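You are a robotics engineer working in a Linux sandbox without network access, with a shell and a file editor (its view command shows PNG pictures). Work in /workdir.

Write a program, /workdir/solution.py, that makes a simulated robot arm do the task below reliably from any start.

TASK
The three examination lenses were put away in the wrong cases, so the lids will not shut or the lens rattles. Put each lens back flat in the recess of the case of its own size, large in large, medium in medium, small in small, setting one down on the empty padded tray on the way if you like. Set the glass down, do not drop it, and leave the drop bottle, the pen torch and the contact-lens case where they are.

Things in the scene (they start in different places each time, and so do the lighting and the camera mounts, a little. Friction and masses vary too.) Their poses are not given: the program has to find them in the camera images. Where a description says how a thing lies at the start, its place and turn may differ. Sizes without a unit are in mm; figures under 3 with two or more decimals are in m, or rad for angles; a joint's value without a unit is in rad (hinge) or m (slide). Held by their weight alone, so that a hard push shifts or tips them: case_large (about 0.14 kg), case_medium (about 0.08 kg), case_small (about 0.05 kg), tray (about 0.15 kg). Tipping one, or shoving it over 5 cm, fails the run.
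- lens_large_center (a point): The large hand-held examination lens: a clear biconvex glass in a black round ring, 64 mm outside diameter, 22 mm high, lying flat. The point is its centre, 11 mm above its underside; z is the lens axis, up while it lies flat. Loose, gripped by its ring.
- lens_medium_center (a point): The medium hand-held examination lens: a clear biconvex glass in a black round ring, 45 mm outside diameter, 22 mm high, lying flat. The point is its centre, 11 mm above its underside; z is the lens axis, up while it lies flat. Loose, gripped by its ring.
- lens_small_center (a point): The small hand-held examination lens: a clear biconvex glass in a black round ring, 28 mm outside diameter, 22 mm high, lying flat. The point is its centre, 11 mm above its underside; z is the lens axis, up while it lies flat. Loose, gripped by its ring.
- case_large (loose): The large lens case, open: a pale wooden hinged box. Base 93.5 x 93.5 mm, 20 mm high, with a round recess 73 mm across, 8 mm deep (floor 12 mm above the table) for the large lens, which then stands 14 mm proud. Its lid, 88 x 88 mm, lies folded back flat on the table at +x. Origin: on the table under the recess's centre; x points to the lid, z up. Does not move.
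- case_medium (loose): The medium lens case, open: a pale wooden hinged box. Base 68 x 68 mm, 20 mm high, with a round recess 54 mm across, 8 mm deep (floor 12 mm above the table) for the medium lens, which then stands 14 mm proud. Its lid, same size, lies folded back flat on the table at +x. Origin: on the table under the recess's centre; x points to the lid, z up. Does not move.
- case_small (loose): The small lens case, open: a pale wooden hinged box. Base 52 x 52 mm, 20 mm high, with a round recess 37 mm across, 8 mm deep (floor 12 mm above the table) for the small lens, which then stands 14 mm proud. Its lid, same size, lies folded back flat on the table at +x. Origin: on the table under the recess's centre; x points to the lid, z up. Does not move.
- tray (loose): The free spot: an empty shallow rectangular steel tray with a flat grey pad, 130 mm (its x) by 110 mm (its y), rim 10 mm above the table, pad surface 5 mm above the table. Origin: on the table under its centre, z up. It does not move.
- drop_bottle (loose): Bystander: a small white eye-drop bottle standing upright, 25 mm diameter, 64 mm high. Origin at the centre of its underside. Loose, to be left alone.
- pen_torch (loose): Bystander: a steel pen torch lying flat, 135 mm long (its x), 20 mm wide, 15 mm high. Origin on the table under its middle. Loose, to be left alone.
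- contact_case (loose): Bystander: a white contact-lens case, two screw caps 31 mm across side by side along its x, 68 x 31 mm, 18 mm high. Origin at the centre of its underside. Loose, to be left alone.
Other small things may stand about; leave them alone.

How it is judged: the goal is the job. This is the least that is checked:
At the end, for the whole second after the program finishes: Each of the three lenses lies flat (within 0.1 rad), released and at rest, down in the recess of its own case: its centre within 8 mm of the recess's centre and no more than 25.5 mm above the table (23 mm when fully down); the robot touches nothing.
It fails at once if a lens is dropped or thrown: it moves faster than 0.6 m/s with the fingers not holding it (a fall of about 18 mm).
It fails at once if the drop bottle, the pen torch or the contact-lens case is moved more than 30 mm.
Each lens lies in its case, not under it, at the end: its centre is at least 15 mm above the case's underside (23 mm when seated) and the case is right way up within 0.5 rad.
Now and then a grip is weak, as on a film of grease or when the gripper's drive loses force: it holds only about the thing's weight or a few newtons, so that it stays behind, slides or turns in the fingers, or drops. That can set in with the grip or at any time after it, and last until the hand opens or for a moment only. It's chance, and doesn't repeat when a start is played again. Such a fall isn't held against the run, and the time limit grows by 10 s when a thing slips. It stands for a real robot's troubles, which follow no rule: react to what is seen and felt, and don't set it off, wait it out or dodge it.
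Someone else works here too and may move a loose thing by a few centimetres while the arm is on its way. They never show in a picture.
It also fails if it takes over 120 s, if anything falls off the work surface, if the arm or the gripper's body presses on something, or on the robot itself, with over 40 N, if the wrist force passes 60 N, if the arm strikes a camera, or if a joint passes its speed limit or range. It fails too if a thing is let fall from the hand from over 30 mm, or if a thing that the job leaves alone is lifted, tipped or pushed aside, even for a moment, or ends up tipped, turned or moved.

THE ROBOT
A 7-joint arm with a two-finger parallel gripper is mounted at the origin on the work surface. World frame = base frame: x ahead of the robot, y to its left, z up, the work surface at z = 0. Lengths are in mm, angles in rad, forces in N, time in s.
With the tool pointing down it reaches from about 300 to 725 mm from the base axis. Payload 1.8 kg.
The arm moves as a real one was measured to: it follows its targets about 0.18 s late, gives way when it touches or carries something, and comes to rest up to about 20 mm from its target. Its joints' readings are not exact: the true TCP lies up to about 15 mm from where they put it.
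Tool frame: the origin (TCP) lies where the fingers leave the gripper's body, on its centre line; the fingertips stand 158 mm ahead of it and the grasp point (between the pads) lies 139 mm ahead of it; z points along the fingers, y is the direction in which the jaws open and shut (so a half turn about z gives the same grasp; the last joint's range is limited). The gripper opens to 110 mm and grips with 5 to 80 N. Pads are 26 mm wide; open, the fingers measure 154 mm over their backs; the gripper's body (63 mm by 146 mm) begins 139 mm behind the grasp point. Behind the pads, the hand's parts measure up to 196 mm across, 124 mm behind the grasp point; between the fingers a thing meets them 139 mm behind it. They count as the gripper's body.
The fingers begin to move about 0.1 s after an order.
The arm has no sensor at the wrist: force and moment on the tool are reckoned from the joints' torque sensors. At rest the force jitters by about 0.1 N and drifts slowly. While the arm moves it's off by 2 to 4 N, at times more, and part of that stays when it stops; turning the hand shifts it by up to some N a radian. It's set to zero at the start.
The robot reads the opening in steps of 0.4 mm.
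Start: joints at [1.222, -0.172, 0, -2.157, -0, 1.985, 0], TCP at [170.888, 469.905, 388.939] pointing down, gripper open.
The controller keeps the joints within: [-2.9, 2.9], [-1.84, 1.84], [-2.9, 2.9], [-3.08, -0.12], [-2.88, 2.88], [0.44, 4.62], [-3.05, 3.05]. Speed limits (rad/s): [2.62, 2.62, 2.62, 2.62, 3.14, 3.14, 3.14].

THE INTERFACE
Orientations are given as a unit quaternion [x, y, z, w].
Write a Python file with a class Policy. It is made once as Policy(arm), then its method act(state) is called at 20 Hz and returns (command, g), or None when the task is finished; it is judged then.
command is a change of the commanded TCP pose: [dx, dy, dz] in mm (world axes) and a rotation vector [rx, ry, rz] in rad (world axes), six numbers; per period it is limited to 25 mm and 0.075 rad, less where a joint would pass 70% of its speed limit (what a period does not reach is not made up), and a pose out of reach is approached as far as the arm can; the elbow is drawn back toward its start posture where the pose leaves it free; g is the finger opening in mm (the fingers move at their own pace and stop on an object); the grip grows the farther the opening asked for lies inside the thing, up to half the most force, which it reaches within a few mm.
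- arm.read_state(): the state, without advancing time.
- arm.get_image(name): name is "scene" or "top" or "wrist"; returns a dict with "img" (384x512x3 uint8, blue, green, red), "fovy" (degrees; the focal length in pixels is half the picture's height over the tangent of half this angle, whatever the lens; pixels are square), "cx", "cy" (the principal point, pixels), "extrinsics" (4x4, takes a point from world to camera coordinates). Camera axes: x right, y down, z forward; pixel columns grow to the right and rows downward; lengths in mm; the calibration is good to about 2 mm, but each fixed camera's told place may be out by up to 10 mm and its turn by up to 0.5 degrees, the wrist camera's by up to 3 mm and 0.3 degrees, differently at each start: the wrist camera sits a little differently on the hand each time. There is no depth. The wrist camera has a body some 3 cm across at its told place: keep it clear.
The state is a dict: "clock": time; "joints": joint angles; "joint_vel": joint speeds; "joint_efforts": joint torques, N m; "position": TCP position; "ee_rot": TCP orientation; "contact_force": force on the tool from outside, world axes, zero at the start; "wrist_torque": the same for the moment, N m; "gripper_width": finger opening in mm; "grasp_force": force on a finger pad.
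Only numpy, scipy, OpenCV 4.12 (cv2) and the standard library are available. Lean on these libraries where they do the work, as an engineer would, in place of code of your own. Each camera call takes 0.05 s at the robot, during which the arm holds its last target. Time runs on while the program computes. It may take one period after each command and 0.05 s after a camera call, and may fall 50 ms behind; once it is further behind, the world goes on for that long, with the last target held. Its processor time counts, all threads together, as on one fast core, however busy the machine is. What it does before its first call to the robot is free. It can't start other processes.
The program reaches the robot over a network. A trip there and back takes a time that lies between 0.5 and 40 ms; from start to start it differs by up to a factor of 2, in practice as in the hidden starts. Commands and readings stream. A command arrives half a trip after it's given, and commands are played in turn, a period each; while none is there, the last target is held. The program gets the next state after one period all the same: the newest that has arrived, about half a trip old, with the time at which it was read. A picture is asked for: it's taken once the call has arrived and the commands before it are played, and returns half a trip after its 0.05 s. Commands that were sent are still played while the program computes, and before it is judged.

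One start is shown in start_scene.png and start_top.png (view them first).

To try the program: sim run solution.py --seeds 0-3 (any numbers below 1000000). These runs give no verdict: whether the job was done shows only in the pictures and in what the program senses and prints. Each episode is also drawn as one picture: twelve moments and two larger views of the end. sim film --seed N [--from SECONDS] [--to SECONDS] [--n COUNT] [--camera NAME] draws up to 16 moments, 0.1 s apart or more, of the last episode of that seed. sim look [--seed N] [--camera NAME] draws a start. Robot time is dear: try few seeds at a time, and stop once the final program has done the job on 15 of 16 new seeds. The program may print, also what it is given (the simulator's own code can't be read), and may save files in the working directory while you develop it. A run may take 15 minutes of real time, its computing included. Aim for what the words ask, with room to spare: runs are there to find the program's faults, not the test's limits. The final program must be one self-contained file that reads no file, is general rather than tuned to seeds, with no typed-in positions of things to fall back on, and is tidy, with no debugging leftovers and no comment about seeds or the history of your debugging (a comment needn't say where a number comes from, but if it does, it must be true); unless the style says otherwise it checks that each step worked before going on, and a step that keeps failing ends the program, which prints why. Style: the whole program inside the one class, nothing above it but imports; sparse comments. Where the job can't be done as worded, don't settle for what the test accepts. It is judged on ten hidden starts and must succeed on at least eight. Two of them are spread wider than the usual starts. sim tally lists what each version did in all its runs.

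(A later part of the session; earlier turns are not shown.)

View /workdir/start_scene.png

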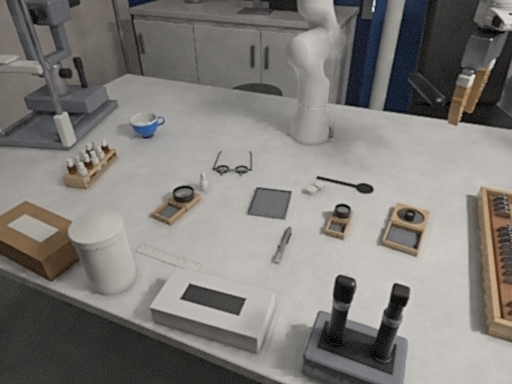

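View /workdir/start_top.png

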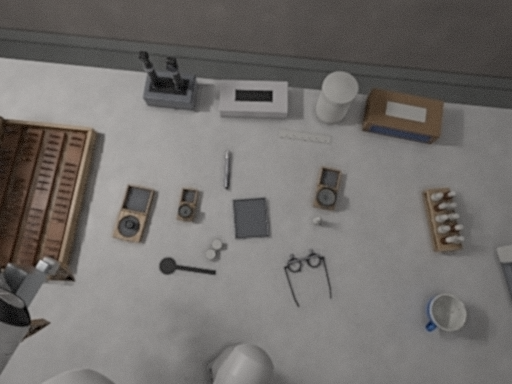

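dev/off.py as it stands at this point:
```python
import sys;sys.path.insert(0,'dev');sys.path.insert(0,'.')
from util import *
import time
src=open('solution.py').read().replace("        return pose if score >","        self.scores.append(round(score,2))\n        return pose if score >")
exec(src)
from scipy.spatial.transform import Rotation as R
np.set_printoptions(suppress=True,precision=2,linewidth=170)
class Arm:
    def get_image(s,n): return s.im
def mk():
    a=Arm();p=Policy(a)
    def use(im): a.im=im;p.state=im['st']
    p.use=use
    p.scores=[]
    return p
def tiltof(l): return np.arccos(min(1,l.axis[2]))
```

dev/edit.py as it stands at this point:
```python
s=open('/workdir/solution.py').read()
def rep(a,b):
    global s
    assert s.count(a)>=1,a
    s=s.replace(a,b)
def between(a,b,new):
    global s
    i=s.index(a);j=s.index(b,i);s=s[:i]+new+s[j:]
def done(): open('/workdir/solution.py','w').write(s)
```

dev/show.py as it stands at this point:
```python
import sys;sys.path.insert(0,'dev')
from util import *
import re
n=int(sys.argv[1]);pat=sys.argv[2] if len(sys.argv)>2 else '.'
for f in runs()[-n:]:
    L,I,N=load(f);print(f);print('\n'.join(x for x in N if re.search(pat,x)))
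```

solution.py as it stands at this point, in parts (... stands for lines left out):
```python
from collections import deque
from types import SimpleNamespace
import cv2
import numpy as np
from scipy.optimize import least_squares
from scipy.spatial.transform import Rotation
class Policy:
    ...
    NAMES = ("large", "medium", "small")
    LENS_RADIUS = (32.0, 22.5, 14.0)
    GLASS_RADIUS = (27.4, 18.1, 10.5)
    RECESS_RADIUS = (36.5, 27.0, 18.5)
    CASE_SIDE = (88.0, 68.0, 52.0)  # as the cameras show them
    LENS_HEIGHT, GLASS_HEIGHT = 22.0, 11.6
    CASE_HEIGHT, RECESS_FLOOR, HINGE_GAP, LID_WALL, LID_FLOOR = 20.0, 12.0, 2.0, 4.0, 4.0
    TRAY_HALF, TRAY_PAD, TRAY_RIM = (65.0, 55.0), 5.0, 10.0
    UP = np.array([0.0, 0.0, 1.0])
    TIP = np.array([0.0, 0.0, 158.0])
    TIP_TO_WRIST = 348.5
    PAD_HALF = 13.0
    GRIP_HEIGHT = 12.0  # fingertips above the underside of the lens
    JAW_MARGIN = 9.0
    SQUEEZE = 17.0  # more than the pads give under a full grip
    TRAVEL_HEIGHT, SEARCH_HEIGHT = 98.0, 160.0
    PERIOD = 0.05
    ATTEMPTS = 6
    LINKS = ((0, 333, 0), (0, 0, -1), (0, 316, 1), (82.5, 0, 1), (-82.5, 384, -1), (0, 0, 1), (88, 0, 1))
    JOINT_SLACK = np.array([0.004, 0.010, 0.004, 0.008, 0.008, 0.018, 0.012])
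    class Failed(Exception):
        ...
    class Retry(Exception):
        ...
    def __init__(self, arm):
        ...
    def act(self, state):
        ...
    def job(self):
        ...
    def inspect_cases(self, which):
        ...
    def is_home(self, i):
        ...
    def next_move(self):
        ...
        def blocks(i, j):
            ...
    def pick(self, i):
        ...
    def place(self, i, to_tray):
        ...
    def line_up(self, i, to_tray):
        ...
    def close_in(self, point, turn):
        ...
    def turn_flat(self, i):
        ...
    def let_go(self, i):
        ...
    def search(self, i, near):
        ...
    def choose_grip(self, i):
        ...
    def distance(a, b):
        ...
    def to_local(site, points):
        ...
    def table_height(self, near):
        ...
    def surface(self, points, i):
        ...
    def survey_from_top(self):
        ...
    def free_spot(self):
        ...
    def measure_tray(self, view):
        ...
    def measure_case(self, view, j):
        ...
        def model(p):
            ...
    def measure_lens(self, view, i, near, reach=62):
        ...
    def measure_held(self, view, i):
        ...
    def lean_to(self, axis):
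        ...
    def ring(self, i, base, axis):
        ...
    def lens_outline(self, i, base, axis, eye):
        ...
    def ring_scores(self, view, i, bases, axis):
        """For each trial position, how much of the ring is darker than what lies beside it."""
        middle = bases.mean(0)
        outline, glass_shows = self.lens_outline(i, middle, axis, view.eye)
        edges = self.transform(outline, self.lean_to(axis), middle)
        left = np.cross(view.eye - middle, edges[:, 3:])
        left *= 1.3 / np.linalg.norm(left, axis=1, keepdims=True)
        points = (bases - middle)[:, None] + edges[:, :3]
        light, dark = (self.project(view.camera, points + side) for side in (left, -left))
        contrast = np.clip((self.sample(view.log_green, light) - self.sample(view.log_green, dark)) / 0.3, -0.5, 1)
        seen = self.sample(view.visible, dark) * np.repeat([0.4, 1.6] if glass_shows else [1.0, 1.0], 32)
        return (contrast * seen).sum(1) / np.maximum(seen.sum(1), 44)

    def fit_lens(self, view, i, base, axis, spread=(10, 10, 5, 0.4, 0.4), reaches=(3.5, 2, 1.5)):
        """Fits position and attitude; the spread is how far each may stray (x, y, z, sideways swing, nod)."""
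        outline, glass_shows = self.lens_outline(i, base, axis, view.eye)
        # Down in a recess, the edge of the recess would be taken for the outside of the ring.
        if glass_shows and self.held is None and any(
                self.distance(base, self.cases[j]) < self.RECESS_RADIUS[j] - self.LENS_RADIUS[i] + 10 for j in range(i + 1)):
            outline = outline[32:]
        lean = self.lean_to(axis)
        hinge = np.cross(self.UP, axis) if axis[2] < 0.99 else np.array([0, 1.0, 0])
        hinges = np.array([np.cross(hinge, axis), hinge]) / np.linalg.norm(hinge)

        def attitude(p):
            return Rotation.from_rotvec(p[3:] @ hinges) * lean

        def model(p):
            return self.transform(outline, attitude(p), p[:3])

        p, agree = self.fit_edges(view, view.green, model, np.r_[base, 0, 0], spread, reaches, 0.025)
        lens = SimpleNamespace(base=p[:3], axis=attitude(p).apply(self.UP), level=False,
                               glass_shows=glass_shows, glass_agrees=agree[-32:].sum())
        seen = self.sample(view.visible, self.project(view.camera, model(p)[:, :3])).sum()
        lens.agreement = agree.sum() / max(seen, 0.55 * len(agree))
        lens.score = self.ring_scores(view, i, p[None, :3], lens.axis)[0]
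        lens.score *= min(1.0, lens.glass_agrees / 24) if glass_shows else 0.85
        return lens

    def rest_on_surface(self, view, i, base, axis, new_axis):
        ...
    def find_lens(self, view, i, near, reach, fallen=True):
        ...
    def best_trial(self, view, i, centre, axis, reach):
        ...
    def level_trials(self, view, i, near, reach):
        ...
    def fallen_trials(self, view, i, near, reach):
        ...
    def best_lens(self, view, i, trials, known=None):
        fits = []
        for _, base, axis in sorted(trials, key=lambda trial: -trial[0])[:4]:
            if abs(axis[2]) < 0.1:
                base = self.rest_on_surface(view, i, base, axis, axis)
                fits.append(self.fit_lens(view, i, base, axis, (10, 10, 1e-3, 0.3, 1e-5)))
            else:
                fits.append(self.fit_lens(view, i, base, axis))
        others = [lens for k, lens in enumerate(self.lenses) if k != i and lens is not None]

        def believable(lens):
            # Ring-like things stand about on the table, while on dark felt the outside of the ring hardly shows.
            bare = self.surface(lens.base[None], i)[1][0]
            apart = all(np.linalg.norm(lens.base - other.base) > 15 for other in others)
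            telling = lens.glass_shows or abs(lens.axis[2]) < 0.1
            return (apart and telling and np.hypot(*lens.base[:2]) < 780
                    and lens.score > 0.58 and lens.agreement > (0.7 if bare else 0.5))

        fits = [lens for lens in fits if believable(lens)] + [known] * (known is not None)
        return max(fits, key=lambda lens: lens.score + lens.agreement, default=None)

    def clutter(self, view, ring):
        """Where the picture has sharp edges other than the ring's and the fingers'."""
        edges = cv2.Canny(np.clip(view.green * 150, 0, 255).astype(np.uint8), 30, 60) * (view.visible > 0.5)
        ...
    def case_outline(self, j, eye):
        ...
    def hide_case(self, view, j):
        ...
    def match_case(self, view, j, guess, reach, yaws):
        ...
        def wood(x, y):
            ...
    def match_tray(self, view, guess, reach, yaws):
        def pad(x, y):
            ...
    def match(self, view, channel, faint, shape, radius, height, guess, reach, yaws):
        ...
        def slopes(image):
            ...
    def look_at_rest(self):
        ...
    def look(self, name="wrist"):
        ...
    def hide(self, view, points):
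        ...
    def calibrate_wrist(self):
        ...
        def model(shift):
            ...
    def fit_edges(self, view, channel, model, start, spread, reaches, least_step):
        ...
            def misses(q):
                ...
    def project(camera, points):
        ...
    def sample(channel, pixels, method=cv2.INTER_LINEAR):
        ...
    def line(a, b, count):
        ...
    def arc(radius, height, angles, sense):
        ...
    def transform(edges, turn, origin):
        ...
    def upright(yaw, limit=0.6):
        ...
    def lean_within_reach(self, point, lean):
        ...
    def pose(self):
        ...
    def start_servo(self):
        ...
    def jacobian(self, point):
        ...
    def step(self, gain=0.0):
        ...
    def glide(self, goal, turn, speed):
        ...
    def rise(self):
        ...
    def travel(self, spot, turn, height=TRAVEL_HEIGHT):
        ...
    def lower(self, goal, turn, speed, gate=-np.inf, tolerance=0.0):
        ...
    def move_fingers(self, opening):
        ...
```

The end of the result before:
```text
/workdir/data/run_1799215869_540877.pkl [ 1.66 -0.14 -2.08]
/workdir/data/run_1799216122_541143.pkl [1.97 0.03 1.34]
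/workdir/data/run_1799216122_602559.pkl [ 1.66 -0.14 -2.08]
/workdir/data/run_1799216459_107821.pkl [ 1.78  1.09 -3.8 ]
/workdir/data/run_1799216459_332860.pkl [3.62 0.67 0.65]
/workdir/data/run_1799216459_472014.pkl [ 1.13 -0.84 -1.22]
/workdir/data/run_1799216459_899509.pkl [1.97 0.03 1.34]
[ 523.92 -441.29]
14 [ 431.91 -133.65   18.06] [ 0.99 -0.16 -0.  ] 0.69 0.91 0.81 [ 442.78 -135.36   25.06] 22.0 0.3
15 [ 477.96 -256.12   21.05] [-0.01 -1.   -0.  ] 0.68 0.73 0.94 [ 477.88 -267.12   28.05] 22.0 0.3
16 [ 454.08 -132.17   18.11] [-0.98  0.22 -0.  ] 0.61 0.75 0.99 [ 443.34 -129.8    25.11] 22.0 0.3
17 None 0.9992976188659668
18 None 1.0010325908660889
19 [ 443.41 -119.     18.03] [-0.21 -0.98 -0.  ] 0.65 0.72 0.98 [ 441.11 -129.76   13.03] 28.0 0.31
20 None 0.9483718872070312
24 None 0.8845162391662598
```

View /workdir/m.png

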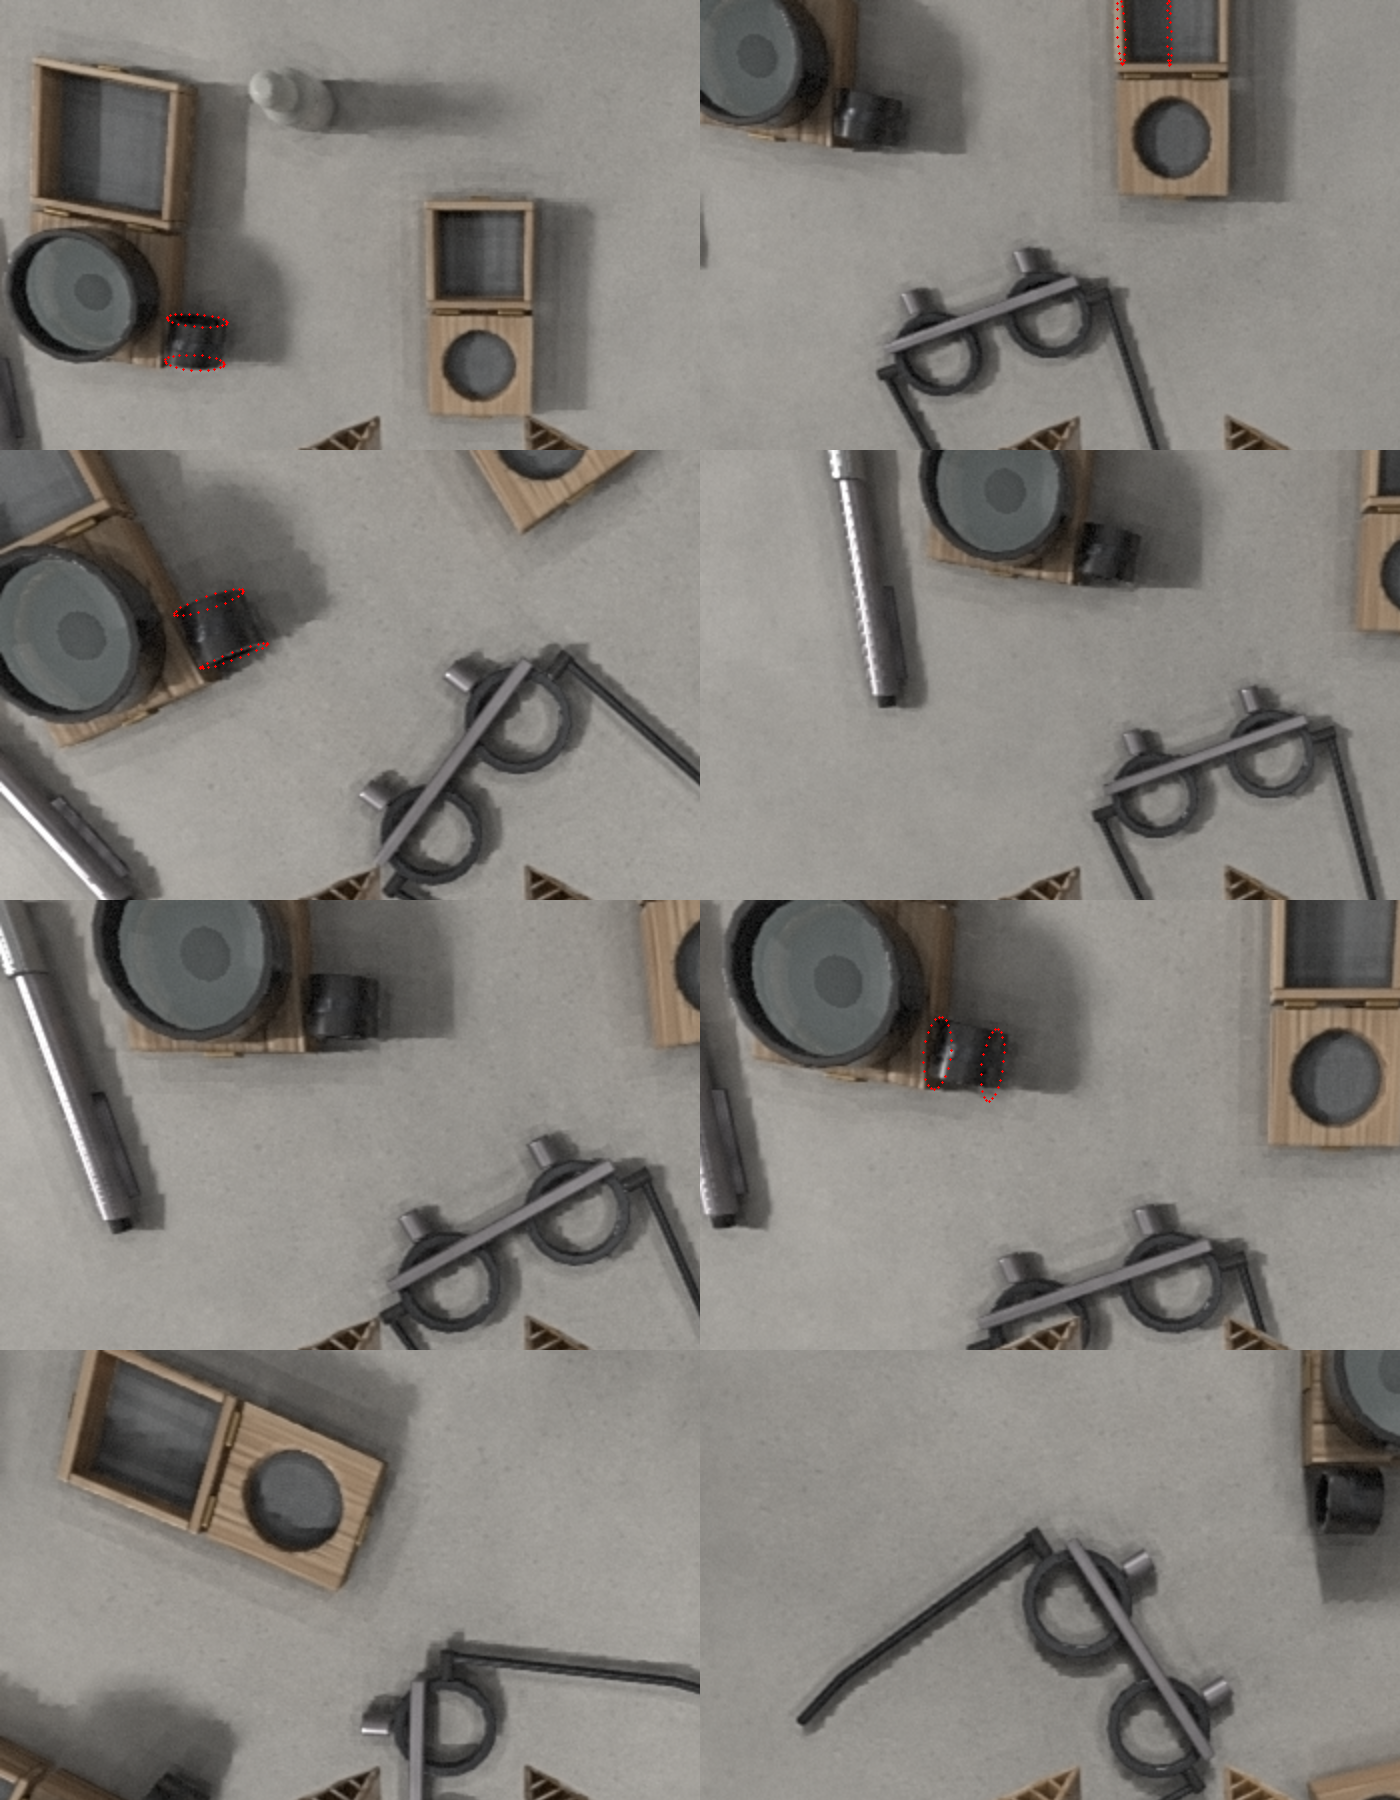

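```bash
cd /workdir; cat > dev/t7.py <<'E'
from off import *
L,I,N=load(runs()[2]);p=mk();p.use(I[0]);p.calibrate_wrist();p.use(I[2]);p.survey_from_top();O=[]
for k in range(3): p.use(I[3+k]);v=p.look();p.measure_case(v,k)
for k in (14,15,16,17,18,19,24,25):
    p.use(I[k]);v=p.look();ax=np.array([.98,-.2,0]);ax/=np.linalg.norm(ax);c=np.array([443,-132,18.])
    if ax@(v.eye-c)<0: ax=-ax
    s,b,ax=p.best_trial(v,2,c,ax,10);l=p.fit_lens(v,2,b,ax,(10,10,1e-3,.3,1e-5));print(k,round(s,2),round(l.score,2),round(l.agreement,2),l.base+11*l.axis,l.axis)
    B=cv2.resize(cv2.convertScaleAbs(I[k]['img'],alpha=1.8),None,fx=6,fy=6,interpolation=cv2.INTER_CUBIC)
    U=p.project(v.camera,p.transform(p.lens_outline(2,l.base,l.axis,v.eye)[0],p.lean_to(l.axis),l.base)[:,:3])*6+2.5
    for u in U: cv2.circle(B,tuple(u.round().astype(int)),1,(0,0,255),-1)
    m=np.maximum(U.mean(0).astype(int),190);O.append(B[m[1]-190:m[1]+190,m[0]-190:m[0]+190])
mont([o for o in O if o.size],4)
E
python3 dev/t7.py
```

View /workdir/m.png

```text
14 0.76 0.69 0.88 [ 442.71 -135.4    18.  ] [ 0.99 -0.16 -0.  ]
15 0.51 0.46 0.61 [ 436.53 -138.96   18.  ] [ 0.99 -0.11 -0.  ]
16 0.71 0.6 0.8 [ 443.44 -129.77   18.  ] [-0.98  0.22 -0.  ]
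17 0.77 0.66 0.64 [ 442.98 -131.94   18.  ] [-0.98  0.21 -0.  ]
18 0.7 0.64 0.59 [ 443.64 -129.7    18.  ] [-0.98  0.22 -0.  ]
19 0.62 0.56 0.59 [ 443.41 -131.35   18.  ] [ 0.98 -0.22 -0.  ]
24 0.9 0.78 0.55 [ 443.43 -130.57   18.  ] [-0.97  0.24 -0.  ]
25 0.72 0.66 0.78 [ 443.19 -129.71   18.  ] [-0.97  0.23 -0.  ]
```

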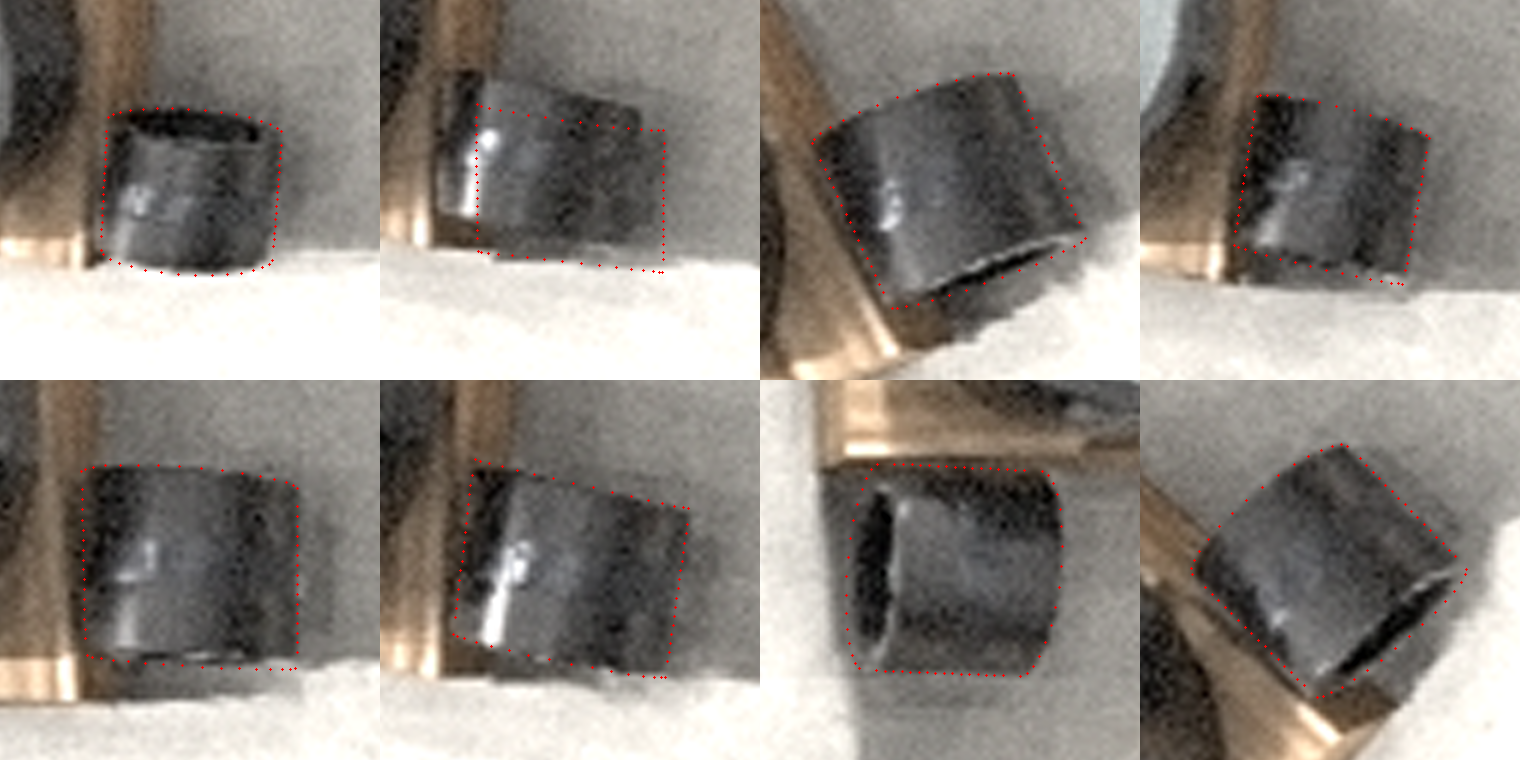

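```bash
cd /workdir; cat > dev/ed8.py <<'E'
from edit import *
rep("left *= 1.3 / np","left *= (1.3 if glass_shows else 2.2) / np")
rep('''        seen = self.sample(view.visible, dark) * np.repeat([0.4, 1.6] if glass_shows else [1.0, 1.0], 32)
        return (contrast * seen).sum(1) / np.maximum(seen.sum(1), 44)
''','''        seen = self.sample(view.visible, dark)
        if not glass_shows:
            # A shadow is a dark patch too, but seldom one that ends on all four sides.
            sides = (contrast * seen).reshape(len(bases), 4, -1).mean(2)
            return 0.6 * sides.mean(1) + 0.3 * sides.min(1)
        seen *= np.repeat([0.4, 1.6], 32)
        return (contrast * seen).sum(1) / np.maximum(seen.sum(1), 44)
''')
rep("if glass_shows else 0.85","if glass_shows else 1.0")
between("            # Ring-like things stand","        fits = [lens for lens in fits if believable",'''            if np.hypot(*lens.base[:2]) > 780 or any(np.linalg.norm(lens.base - other.base) < 15 for other in others):
                return False
            if not lens.glass_shows:
                return abs(lens.axis[2]) < 0.1 and lens.score > 0.55
            # Ring-like things stand about on the table, while on dark felt the outside of the ring hardly shows.
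            bare = self.surface(lens.base[None], i)[1][0]
            return lens.score > 0.58 and lens.agreement > (0.7 if bare else 0.5)

''')
rep("key=lambda lens: lens.score + lens.agreement","key=lambda lens: lens.score + 0.3 * lens.agreement")
done()
E
python3 dev/ed8.py; python3 dev/t7.py; python3 dev/t6.py; cat > dev/t8.py <<'E'
from off import *
# false positives: search for a lens that is not in the picture (all real ones declared as others)
import re
for f in runs()[3:7]:
  L,I,N=load(f);p=mk();p.use(I[0]);p.calibrate_wrist();p.use(I[2]);p.survey_from_top()
  for k in range(3): p.use(I[3+k]);p.measure_case(p.look(),int(np.argsort([-c[1] for c in p.cases])[k]))
  for k in range(3,len(I),3):
    if I[k]['held'] is not None: continue
    p.use(I[k]);v=p.look()
    for i in (1,2):
      p.lenses=[None]*3;l=p.best_lens(v,i,[t for t in p.fallen_trials(v,i,v.position,185)])
      if l is not None and l.axis[2]<.98: print(f[-10:],k,i,l.base,l.axis,round(l.score,2),round(l.agreement,2),l.glass_shows)
E
python3 dev/t8.py
```

```text
14 0.81 0.55 0.86 [ 442.75 -135.43   18.  ] [ 0.99 -0.16 -0.  ]
15 0.53 0.33 0.58 [ 437.32 -131.6    18.  ] [ 0.99 -0.13 -0.  ]
16 0.65 0.56 0.73 [ 443.41 -129.84   18.  ] [-0.98  0.22 -0.  ]
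17 0.74 0.64 0.64 [ 442.96 -131.94   18.  ] [-0.98  0.22 -0.  ]
18 0.69 0.66 0.62 [ 444.11 -127.4    18.  ] [-0.99  0.16 -0.  ]
19 0.58 0.51 0.58 [ 443.76 -128.99   18.  ] [ 0.98 -0.2   0.  ]
24 0.8 0.84 0.55 [ 443.43 -130.57   18.  ] [-0.97  0.24 -0.  ]
25 0.75 0.57 0.78 [ 443.18 -129.71   18.  ] [-0.97  0.23 -0.  ]
[ 523.92 -441.29]
14 [ 443.64 -123.18   18.15] [-0.1 -1.  -0. ] 0.79 0.78 0.84 [ 442.58 -134.13   13.15] 28.0 0.32
15 [ 441.25 -123.45   18.03] [-0.21 -0.98 -0.  ] 0.58 0.58 0.93 [ 438.99 -134.21   13.03] 28.0 0.38
16 [ 445.82 -118.62   18.12] [-0.26 -0.96  0.  ] 0.82 0.61 1.0 [ 442.92 -129.23   13.12] 28.0 0.39
17 [ 444.01 -118.42   18.08] [-0.17 -0.99  0.  ] 0.76 0.64 0.99 [ 442.12 -129.26   13.08] 28.0 0.93
18 [ 442.43 -116.8    18.15] [-0.08 -1.    0.  ] 0.81 0.52 0.98 [ 441.59 -127.77   13.15] 28.0 2.24
19 [ 443.41 -119.     18.03] [-0.21 -0.98 -0.  ] 0.65 0.72 1.05 [ 441.11 -129.76   13.03] 28.0 0.31
20 [ 444.46 -122.49   18.15] [-0.32 -0.95 -0.  ] 0.65 0.51 1.05 [ 440.95 -132.92   13.15] 28.0 0.19
24 [ 454.1  -133.11   18.08] [-0.97  0.23 -0.  ] 0.85 0.53 1.03 [ 443.41 -130.53   25.08] 22.0 0.31
107821.pkl 3 2 [ 564.01 -160.37   10.93] [0.33 0.58 0.74] 0.86 0.81 True
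107821.pkl 6 1 [ 445.11 -302.62   29.99] [ 0.16 -0.99 -0.  ] 0.63 0.5 False
107821.pkl 12 2 [ 560.01 -146.48   10.36] [ 0.48 -0.15  0.87] 0.76 0.84 True
332860.pkl 3 1 [537.04 444.29  27.9 ] [ 0.44 -0.13  0.89] 0.75 0.59 True
332860.pkl 12 2 [ 618.73 -307.93   11.1 ] [-0.4   0.    0.91] 0.64 0.75 True
332860.pkl 33 1 [560.91  -4.21  20.38] [-0.25 -0.97 -0.  ] 0.56 0.48 False
472014.pkl 3 1 [369.23 248.38  25.13] [0.43 0.9  0.  ] 0.56 0.5 False
472014.pkl 6 1 [588.31 -77.38  38.61] [ 0.67 -0.74 -0.  ] 0.6 0.36 False
472014.pkl 6 2 [577.76 -82.83  10.28] [ 0.46 -0.19  0.87] 0.78 0.72 True
472014.pkl 27 1 [467.45 139.34  16.41] [0.23 0.3  0.93] 0.72 0.78 True
472014.pkl 33 1 [468.67 140.85  18.12] [0.24 0.23 0.94] 0.73 0.81 True
899509.pkl 3 1 [533.48 385.84  39.17] [ 1.   -0.08 -0.  ] 0.64 0.53 False
899509.pkl 3 2 [542.58 390.72  10.99] [-0.08  0.21  0.98] 0.63 0.69 True
899509.pkl 6 1 [ 663.92 -304.88   29.53] [ 0.01 -1.   -0.  ] 0.78 0.62 False
899509.pkl 12 1 [534.72 386.72  39.17] [ 0.99 -0.14 -0.  ] 0.59 0.51 False
899509.pkl 12 2 [537.15 401.06  30.66] [ 0.5  -0.87  0.  ] 0.63 0.52 False
899509.pkl 18 1 [ 664.39 -303.91   29.53] [ 0.02 -1.   -0.  ] 0.78 0.75 False
899509.pkl 18 2 [ 602.76 -321.93    9.24] [ 0.37 -0.07  0.93] 0.71 0.97 True
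899509.pkl 21 1 [ 665.45 -306.18   29.53] [-0.02 -1.   -0.  ] 0.76 0.44 False
899509.pkl 21 2 [ 604.82 -322.72    8.96] [ 0.22 -0.11  0.97] 0.78 0.78 True
899509.pkl 24 1 [659.47  30.73  34.23] [-0.97 -0.25  0.  ] 0.58 0.44 False
899509.pkl 27 1 [661.39  46.96  32.3 ] [-0.77 -0.64  0.  ] 0.55 0.36 False
899509.pkl 39 1 [665.1   29.75  34.27] [-1.   -0.02 -0.  ] 0.57 0.42 False
899509.pkl 42 1 [652.06  49.5   33.26] [ 0.27 -0.96  0.  ] 0.61 0.34 False
```

```bash
cd /workdir; cat > dev/ed9.py <<'E'
from edit import *
rep("left *= (1.3 if glass_shows else 2.2) / np","left *= 1.4 / np")
rep('''            # A shadow is a dark patch too, but seldom one that ends on all four sides.
            sides = (contrast * seen).reshape(len(bases), 4, -1).mean(2)
            return 0.6 * sides.mean(1) + 0.3 * sides.min(1)
''','''            # A shadow is a dark patch too, but it has no streaks of light along the axis.
            wall = edges[19:29, :3] + np.linspace(4, 18, 5)[:, None, None] * axis
            wall = self.project(view.camera, (bases - middle)[:, None] + wall.reshape(-1, 3))
            shade = self.sample(view.log_green, wall).reshape(len(bases), 5, -1)
            streaks = np.clip((shade.std(2).mean(1) - 1.5 * shade.std(1).mean(1)) / 0.08, 0, 1)
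            black = np.clip((np.log(0.62) - np.percentile(shade.mean(1), 80, axis=1)) / 0.25, 0, 1)
            return (contrast * seen).mean(1) * (0.5 + 0.5 * streaks) * black
''')
rep("lens.score > 0.55\n","lens.score > 0.48\n")
done()
E
python3 dev/ed9.py; python3 dev/t7.py; python3 dev/t6.py; python3 dev/t8.py | grep False
```

```text
14 0.76 0.76 0.88 [ 442.71 -135.4    18.  ] [ 0.99 -0.16 -0.  ]
15 0.53 0.41 0.61 [ 436.53 -138.96   18.  ] [ 0.99 -0.11 -0.  ]
16 0.7 0.7 0.73 [ 443.41 -129.84   18.  ] [-0.98  0.22 -0.  ]
17 0.72 0.69 0.58 [ 443.59 -129.73   18.  ] [-0.99  0.15 -0.  ]
18 0.61 0.59 0.64 [ 444.12 -127.39   18.  ] [-0.99  0.16 -0.  ]
19 0.63 0.68 0.59 [ 443.41 -131.35   18.  ] [ 0.98 -0.22 -0.  ]
24 0.85 0.91 0.55 [ 443.44 -130.57   18.  ] [-0.97  0.23 -0.  ]
25 0.63 0.68 0.78 [ 443.18 -129.71   18.  ] [-0.97  0.23 -0.  ]
[ 523.92 -441.29]
14 [ 431.91 -133.65   18.06] [ 0.99 -0.16 -0.  ] 0.76 0.91 0.82 [ 442.78 -135.36   25.06] 22.0 0.3
15 [ 487.96 -270.35   20.96] [-1.    0.01 -0.  ] 0.55 0.56 0.83 [ 476.96 -270.25   27.96] 22.0 0.3
16 [ 454.08 -132.17   18.11] [-0.98  0.22 -0.  ] 0.71 0.75 0.81 [ 443.34 -129.8    25.11] 22.0 0.3
17 [ 453.7  -134.33   18.11] [-0.98  0.21 -0.  ] 0.74 0.64 0.87 [ 442.96 -131.97   25.11] 22.0 0.3
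18 [ 454.37 -132.08   18.11] [-0.98  0.22 -0.  ] 0.77 0.59 0.91 [ 443.63 -129.72   25.11] 22.0 0.31
19 [ 432.65 -129.14   18.13] [ 0.98 -0.21 -0.  ] 0.67 0.61 0.94 [ 443.39 -131.48   25.13] 22.0 0.3
20 [ 435.23 -127.28   18.04] [ 0.91 -0.41 -0.  ] 0.68 0.53 0.89 [ 445.29 -131.75   25.04] 22.0 0.33
24 [ 454.11 -133.1    18.09] [-0.97  0.23 -0.  ] 0.91 0.53 0.94 [ 443.41 -130.53   25.09] 22.0 0.31
107821.pkl 3 1 [ 569.03 -135.04   39.03] [ 0.97 -0.25  0.  ] 0.5 0.47 False
107821.pkl 21 1 [ 619.26 -165.42   20.49] [ 0.02 -1.   -0.  ] 0.49 0.45 False
472014.pkl 12 2 [542.05 266.11  38.02] [-0.98 -0.21 -0.  ] 0.55 0.45 False
472014.pkl 18 2 [550.01 296.41  38.09] [-0.27 -0.96 -0.  ] 0.59 0.38 False
899509.pkl 6 2 [ 663.51 -315.52   21.08] [ 1.   -0.01 -0.  ] 0.49 0.59 False
899509.pkl 24 1 [671.33  29.31  34.27] [-1.    0.02  0.  ] 0.62 0.39 False
899509.pkl 24 2 [637.18  46.02  20.98] [ 0.98 -0.18 -0.  ] 0.54 0.38 False
899509.pkl 27 1 [659.86  31.61  34.3 ] [-0.95 -0.31 -0.  ] 0.54 0.5 False
899509.pkl 27 2 [655.43  46.73  20.85] [-0.99 -0.12 -0.  ] 0.55 0.41 False
899509.pkl 30 1 [659.43  31.62  34.3 ] [-0.96 -0.27 -0.  ] 0.54 0.39 False
899509.pkl 30 2 [656.65  43.59  20.85] [-1.    0.07 -0.  ] 0.52 0.41 False
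899509.pkl 33 1 [662.83  29.71  34.27] [-1.    0.02  0.  ] 0.52 0.36 False
899509.pkl 33 2 [635.96  47.88  20.97] [ 0.95 -0.31  0.  ] 0.52 0.39 False
899509.pkl 36 1 [658.93  30.64  34.3 ] [-0.97 -0.23  0.  ] 0.58 0.39 False
899509.pkl 36 2 [670.74  47.74  20.87] [-0.96 -0.29  0.  ] 0.52 0.34 False
899509.pkl 39 1 [671.29  29.17  34.27] [-1.    0.03  0.  ] 0.59 0.39 False
899509.pkl 39 2 [671.31  47.68  20.87] [-0.96 -0.27 -0.  ] 0.51 0.39 False
899509.pkl 42 1 [660.43  32.33  34.3 ] [-0.96 -0.29  0.  ] 0.51 0.45 False
899509.pkl 42 2 [637.8   38.16  21.42] [ 0.99 -0.13  0.  ] 0.54 0.45 False
899509.pkl 45 1 [662.29  30.37  34.3 ] [-0.99 -0.16 -0.  ] 0.55 0.45 False
899509.pkl 45 2 [634.14  50.53  20.98] [ 0.97 -0.26  0.  ] 0.57 0.52 False
899509.pkl 48 1 [669.12  29.7   34.27] [-1. -0. -0.] 0.61 0.48 False
899509.pkl 48 2 [656.29  45.38  20.85] [-1. -0. -0.] 0.5 0.41 False
```

```bash
cd /workdir; sed -i 's/lens.score > 0.48/lens.score > 0.63/' solution.py; python3 dev/wrap.py; sim run dev/logged.py --seeds 7-10; python3 dev/show.py 4 'LOWER|HELD|CAL|LENS.* 12\.  \]$|LENS.*False' | cut -c1-130
```

```text
seed 7: ran (72.14 s, 1.3 s of it while the program computed)
  peaks (forces smoothed over 0.04 s; joint_speed as a share of its limit): {'wrist_N': 5.29, 'joint_speed': 0.26}
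  printed:
    data/run_1799217221_664195
    All three lenses are in their cases after 70.7 s.
seed 8: ran (77.06 s, 1.27 s of it while the program computed)
  peaks (forces smoothed over 0.04 s; joint_speed as a share of its limit): {'wrist_N': 5.04, 'joint_speed': 0.35}
  printed:
    data/run_1799217221_716229
    All three lenses are in their cases after 75.7 s.
seed 9: ran (74.32 s, 1.35 s of it while the program computed)
  peaks (forces smoothed over 0.04 s; joint_speed as a share of its limit): {'wrist_N': 4.72, 'joint_speed': 0.4}
  printed:
    data/run_1799217221_887920
    All three lenses are in their cases after 72.9 s.
seed 10: ran (71.88 s, 1.14 s of it while the program computed)
  peaks (forces smoothed over 0.04 s; joint_speed as a share of its limit): {'wrist_N': 3.9, 'joint_speed': 0.34}
  printed:
    data/run_1799217221_208832
    59.8 s, large lens: grip of 17 N at 60 mm
    All three lenses are in their cases after 70.5 s.
seed 7 drawn, picture: /workdir/pics/film_14_7.png
seed 8 drawn, picture: /workdir/pics/film_14_8.png
seed 9 drawn, picture: /workdir/pics/film_14_9.png
seed 10 drawn, picture: /workdir/pics/film_14_10.png
4 run
/workdir/data/run_1799217221_208832.pkl
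0.00 #1 CAL [-0.03 -2.14  0.54]
11.92 #7 LOWER held False touch False err [-0.33  0.04  6.91]
15.37 #8 HELD 0 [ 0.02  0.13 16.74] [-0. -0. -1.] free [-0.67  0.16 17.96] [ 0.01 -0.01 -1.  ] 0.89
16.73 #9 HELD 0 [-0.09  0.13 17.04] [-0. -0. -1.] free [-0.99  0.12 18.56] [ 0.02 -0.01 -1.  ] 0.84
19.06 #9 LOWER held True touch True err [ 0.22  0.01 -1.1 ]
27.70 #12 LOWER held False touch False err [ 0.01 -0.39  6.16]
30.95 #13 HELD 1 [-1.65  0.19 18.03] [-0.  0. -1.] free [-2.1   0.13 19.37] [-0. -0. -1.] 0.88
32.07 #14 HELD 1 [-1.68  0.22 18.04] [-0.  0. -1.] free [-2.17  0.23 19.39] [-0.   -0.01 -1.  ] 0.87
35.38 #14 LOWER held True touch False err [ 0.1   0.36 -7.1 ]
37.43 #15 LENS 1 [632.   -32.    17.16] [-0.  0.  1.] True 0.81 0.97 from home [ 0.14 -0.58 12.  ]
42.74 #17 LOWER held False touch False err [-0.01 -0.15  1.67]
45.94 #18 HELD 2 [-0.32  0.22 11.93] [-0.  0. -1.] free [-0.41  0.13 12.04] [ 0.    0.01 -1.  ] 0.71
47.26 #19 HELD 2 [-0.42  0.28 12.09] [-0.  0. -1.] free [-0.63  0.36 12.35] [ 0.01 -0.01 -1.  ] 0.77
49.98 #19 LOWER held True touch False err [-0.01 -0.09 -0.79]
52.02 #20 LENS 2 [614.44 298.26  18.95] [-0. -0.  1.] True 0.81 0.97 from home [ 0.79 -0.59 12.  ]
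59.17 #22 LOWER held False touch False err [-0.08  0.1   2.34]
64.37 #23 HELD 0 [ 0.97  0.19 13.4 ] [-0. -0. -1.] free [-0.07  0.26 14.65] [ 0.04 -0.01 -1.  ] 0.86
65.38 #24 HELD 0 [ 0.92  0.18 13.48] [-0. -0. -1.] free [-0.19  0.21 14.8 ] [ 0.04 -0.01 -1.  ] 0.84
68.35 #24 LOWER held True touch True err [ 0.58 -1.01 -0.83]
70.45 #25 LENS 0 [521.29 129.17  16.49] [-0. -0.  1.] True 0.82 0.97 from home [ 1.41 -2.05 12.  ]
/workdir/data/run_1799217221_664195.pkl
0.00 #1 CAL [ 1.1  -0.85 -1.24]
13.21 #7 LOWER held False touch False err [0.16 0.09 1.39]
17.81 #8 HELD 0 [0.91 0.25 9.98] [-0.  0. -1.] free [1.17 0.3  8.88] [ 0.01  0.   -1.  ] 0.91
19.33 #9 HELD 0 [0.95 0.16 9.82] [-0.  0. -1.] free [1.33 0.23 8.56] [ 0.  0. -1.] 0.93
21.66 #9 LOWER held True touch True err [ 0.2  -0.03 -0.27]
30.81 #12 LOWER held False touch False err [-0.14 -0.42  5.26]
33.66 #13 HELD 1 [-0.7   0.19 15.65] [-0.  0. -1.] free [-0.79  0.19 15.78] [ 0.  0. -1.] 0.88
34.58 #14 HELD 1 [-0.72  0.19 15.65] [-0.  0. -1.] free [-0.84  0.24 15.79] [ 0. -0. -1.] 0.84
36.87 #14 LOWER held True touch True err [0.06 0.1  0.92]
38.92 #15 LENS 1 [467.5  139.83  14.97] [ 0. -0.  1.] True 0.81 0.94 from home [ 1.1  -0.37 12.  ]
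44.37 #17 LOWER held False touch False err [-0.03  0.21  4.83]
48.27 #18 HELD 2 [ 0.35  0.32 15.28] [-0. -0. -1.] free [ 0.23  0.54 15.04] [ 0.01 -0.01 -1.  ] 0.82
49.55 #19 HELD 2 [ 0.4   0.39 15.16] [-0. -0. -1.] free [ 0.31  0.65 14.8 ] [ 0.01 -0.02 -1.  ] 0.87
51.83 #19 LOWER held True touch True err [0.1  0.11 0.88]
53.88 #20 LENS 2 [521.09 294.81  16.7 ] [-0. -0.  1.] True 0.79 0.94 from home [ 0.39 -0.52 12.  ]
61.69 #22 LOWER held False touch False err [-0.06  0.08  1.98]
65.24 #23 HELD 0 [ 1.68  0.24 10.93] [-0. -0. -1.] free [ 1.56  0.37 10.38] [ 0.02 -0.01 -1.  ] 0.84
66.47 #24 HELD 0 [ 1.62  0.27 11.06] [-0. -0. -1.] free [ 1.4   0.51 10.62] [ 0.02 -0.01 -1.  ] 0.87
68.64 #24 LOWER held True touch False err [-0.35 -0.15  3.11]
70.69 #25 LENS 0 [586.76 -98.81  15.61] [ 0. -0.  1.] True 0.8 0.94 from home [-0.22 -1.27 12.  ]
/workdir/data/run_1799217221_716229.pkl
0.00 #1 CAL [ 0.84 -1.36  0.14]
14.74 #7 LOWER held False touch False err [-0.21 -0.58  5.66]
18.24 #8 HELD 0 [-0.47  0.61 15.73] [-0.  0. -1.] free [-0.84  0.68 16.34] [ 0.01 -0.01 -1.  ] 0.9
19.62 #9 HELD 0 [-0.52  0.62 15.77] [-0.  0. -1.] free [-0.95  0.64 16.42] [ 0.01 -0.   -1.  ] 0.87
21.80 #9 LOWER held True touch True err [ 0.21 -0.62 -0.69]
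31.30 #12 LOWER held False touch False err [-0.32  0.51  6.11]
35.60 #13 HELD 1 [ 0.93  0.71 15.53] [-0. -0. -1.] free [ 0.47  0.96 15.96] [ 0.02 -0.02 -1.  ] 0.84
36.83 #14 HELD 1 [ 0.89  0.67 15.59] [-0. -0. -1.] free [ 0.32  1.02 16.09] [ 0.02 -0.03 -1.  ] 0.87
39.06 #14 LOWER held True touch True err [-0.26 -0.15 -0.41]
41.11 #15 LENS 1 [567.98  97.07  17.53] [-0. -0.  1.] True 0.83 0.97 from home [ 1.07 -1.37 12.  ]
46.40 #17 LOWER held False touch False err [0.13 0.05 4.29]
49.95 #18 HELD 2 [ 0.61  0.69 14.46] [-0.  0. -1.] free [ 0.39  1.18 14.03] [ 0.02 -0.03 -1.  ] 0.94
51.17 #19 HELD 2 [ 0.65  0.66 14.52] [-0.  0. -1.] free [ 0.42  0.93 14.17] [ 0.02 -0.02 -1.  ] 0.9
54.01 #19 LOWER held True touch True err [ 0.33 -0.03  1.05]
56.06 #20 LENS 2 [ 521.33 -417.97   18.58] [ 0. -0.  1.] True 0.83 1.0 from home [-0.67 -0.98 12.  ]
65.72 #23 LOWER held False touch False err [0.11 0.09 1.89]
70.22 #24 HELD 0 [-0.97  0.61 13.  ] [-0.  0. -1.] free [-1.65  0.32 14.45] [ 0.01  0.01 -1.  ] 0.8
71.40 #25 HELD 0 [-0.95  0.64 12.86] [-0.  0. -1.] free [-1.51  0.35 14.17] [ 0.    0.01 -1.  ] 0.84
73.58 #25 LOWER held True touch False err [-0.13  0.11  1.28]
75.67 #26 LENS 0 [ 437.61 -144.84   16.2 ] [0. 0. 1.] True 0.79 0.94 from home [ 0.32 -0.48 12.  ]
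/workdir/data/run_1799217221_887920.pkl
0.00 #1 CAL [ 1.43  1.32 -1.4 ]
16.12 #7 LOWER held False touch False err [0.29 0.07 1.65]
19.68 #8 HELD 0 [-0.52  0.02 12.08] [-0.  0. -1.] free [-0.77  0.09 12.75] [-0.   -0.01 -1.  ] 0.89
21.10 #9 HELD 0 [-0.56  0.02 12.16] [-0.  0. -1.] free [-0.8   0.12 12.9 ] [-0.   -0.01 -1.  ] 0.91
23.48 #9 LOWER held True touch True err [ 0.44  0.5  -3.29]
30.95 #12 LOWER held False touch False err [-0.1   0.17  6.42]
35.55 #13 HELD 1 [-0.16  0.19 17.27] [-0. -0. -1.] free [-0.72  0.33 18.35] [ 0.01 -0.02 -1.  ] 0.89
36.77 #14 HELD 1 [-0.22  0.14 17.41] [-0. -0. -1.] free [-0.88  0.31 18.64] [ 0.01 -0.02 -1.  ] 0.89
39.26 #14 LOWER held True touch True err [ 0.35  0.06 -1.3 ]
41.31 #15 LENS 1 [482.24 181.33  17.3 ] [-0. -0.  1.] True 0.81 1.0 from home [ 1.96 -0.72 12.  ]
46.41 #17 LOWER held False touch False err [ 0.11 -0.52  6.3 ]
51.76 #18 HELD 2 [-1.02  0.18 16.55] [-0.  0. -1.] free [-1.01  0.64 16.59] [-0.   -0.03 -1.  ] 0.86
53.04 #19 HELD 2 [-0.9   0.24 16.32] [-0.  0. -1.] free [-0.71  0.68 16.13] [-0.01 -0.02 -1.  ] 0.88
55.38 #19 LOWER held True touch True err [0.26 0.03 1.24]
57.42 #20 LENS 2 [ 521.03 -399.47   17.55] [-0.  0.  1.] True 0.79 0.97 from home [-0.27 -0.59 12.  ]
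62.96 #22 LOWER held False touch False err [-0.05 -0.63  2.07]
67.36 #23 HELD 0 [ 0.25  0.22 14.31] [-0.  0. -1.] free [-1.04  0.14 16.66] [ 0.02 -0.01 -1.  ] 0.86
68.69 #24 HELD 0 [ 0.37  0.19 13.97] [-0.  0. -1.] free [-0.59  0.21 15.98] [ 0.01 -0.01 -1.  ] 0.85
70.83 #24 LOWER held True touch False err [-0.37 -0.16  0.38]
72.88 #25 LENS 0 [606.56 346.27  17.68] [-0.  0.  1.] True 0.82 0.91 from home [ 0.44 -0.55 12.  ]
```

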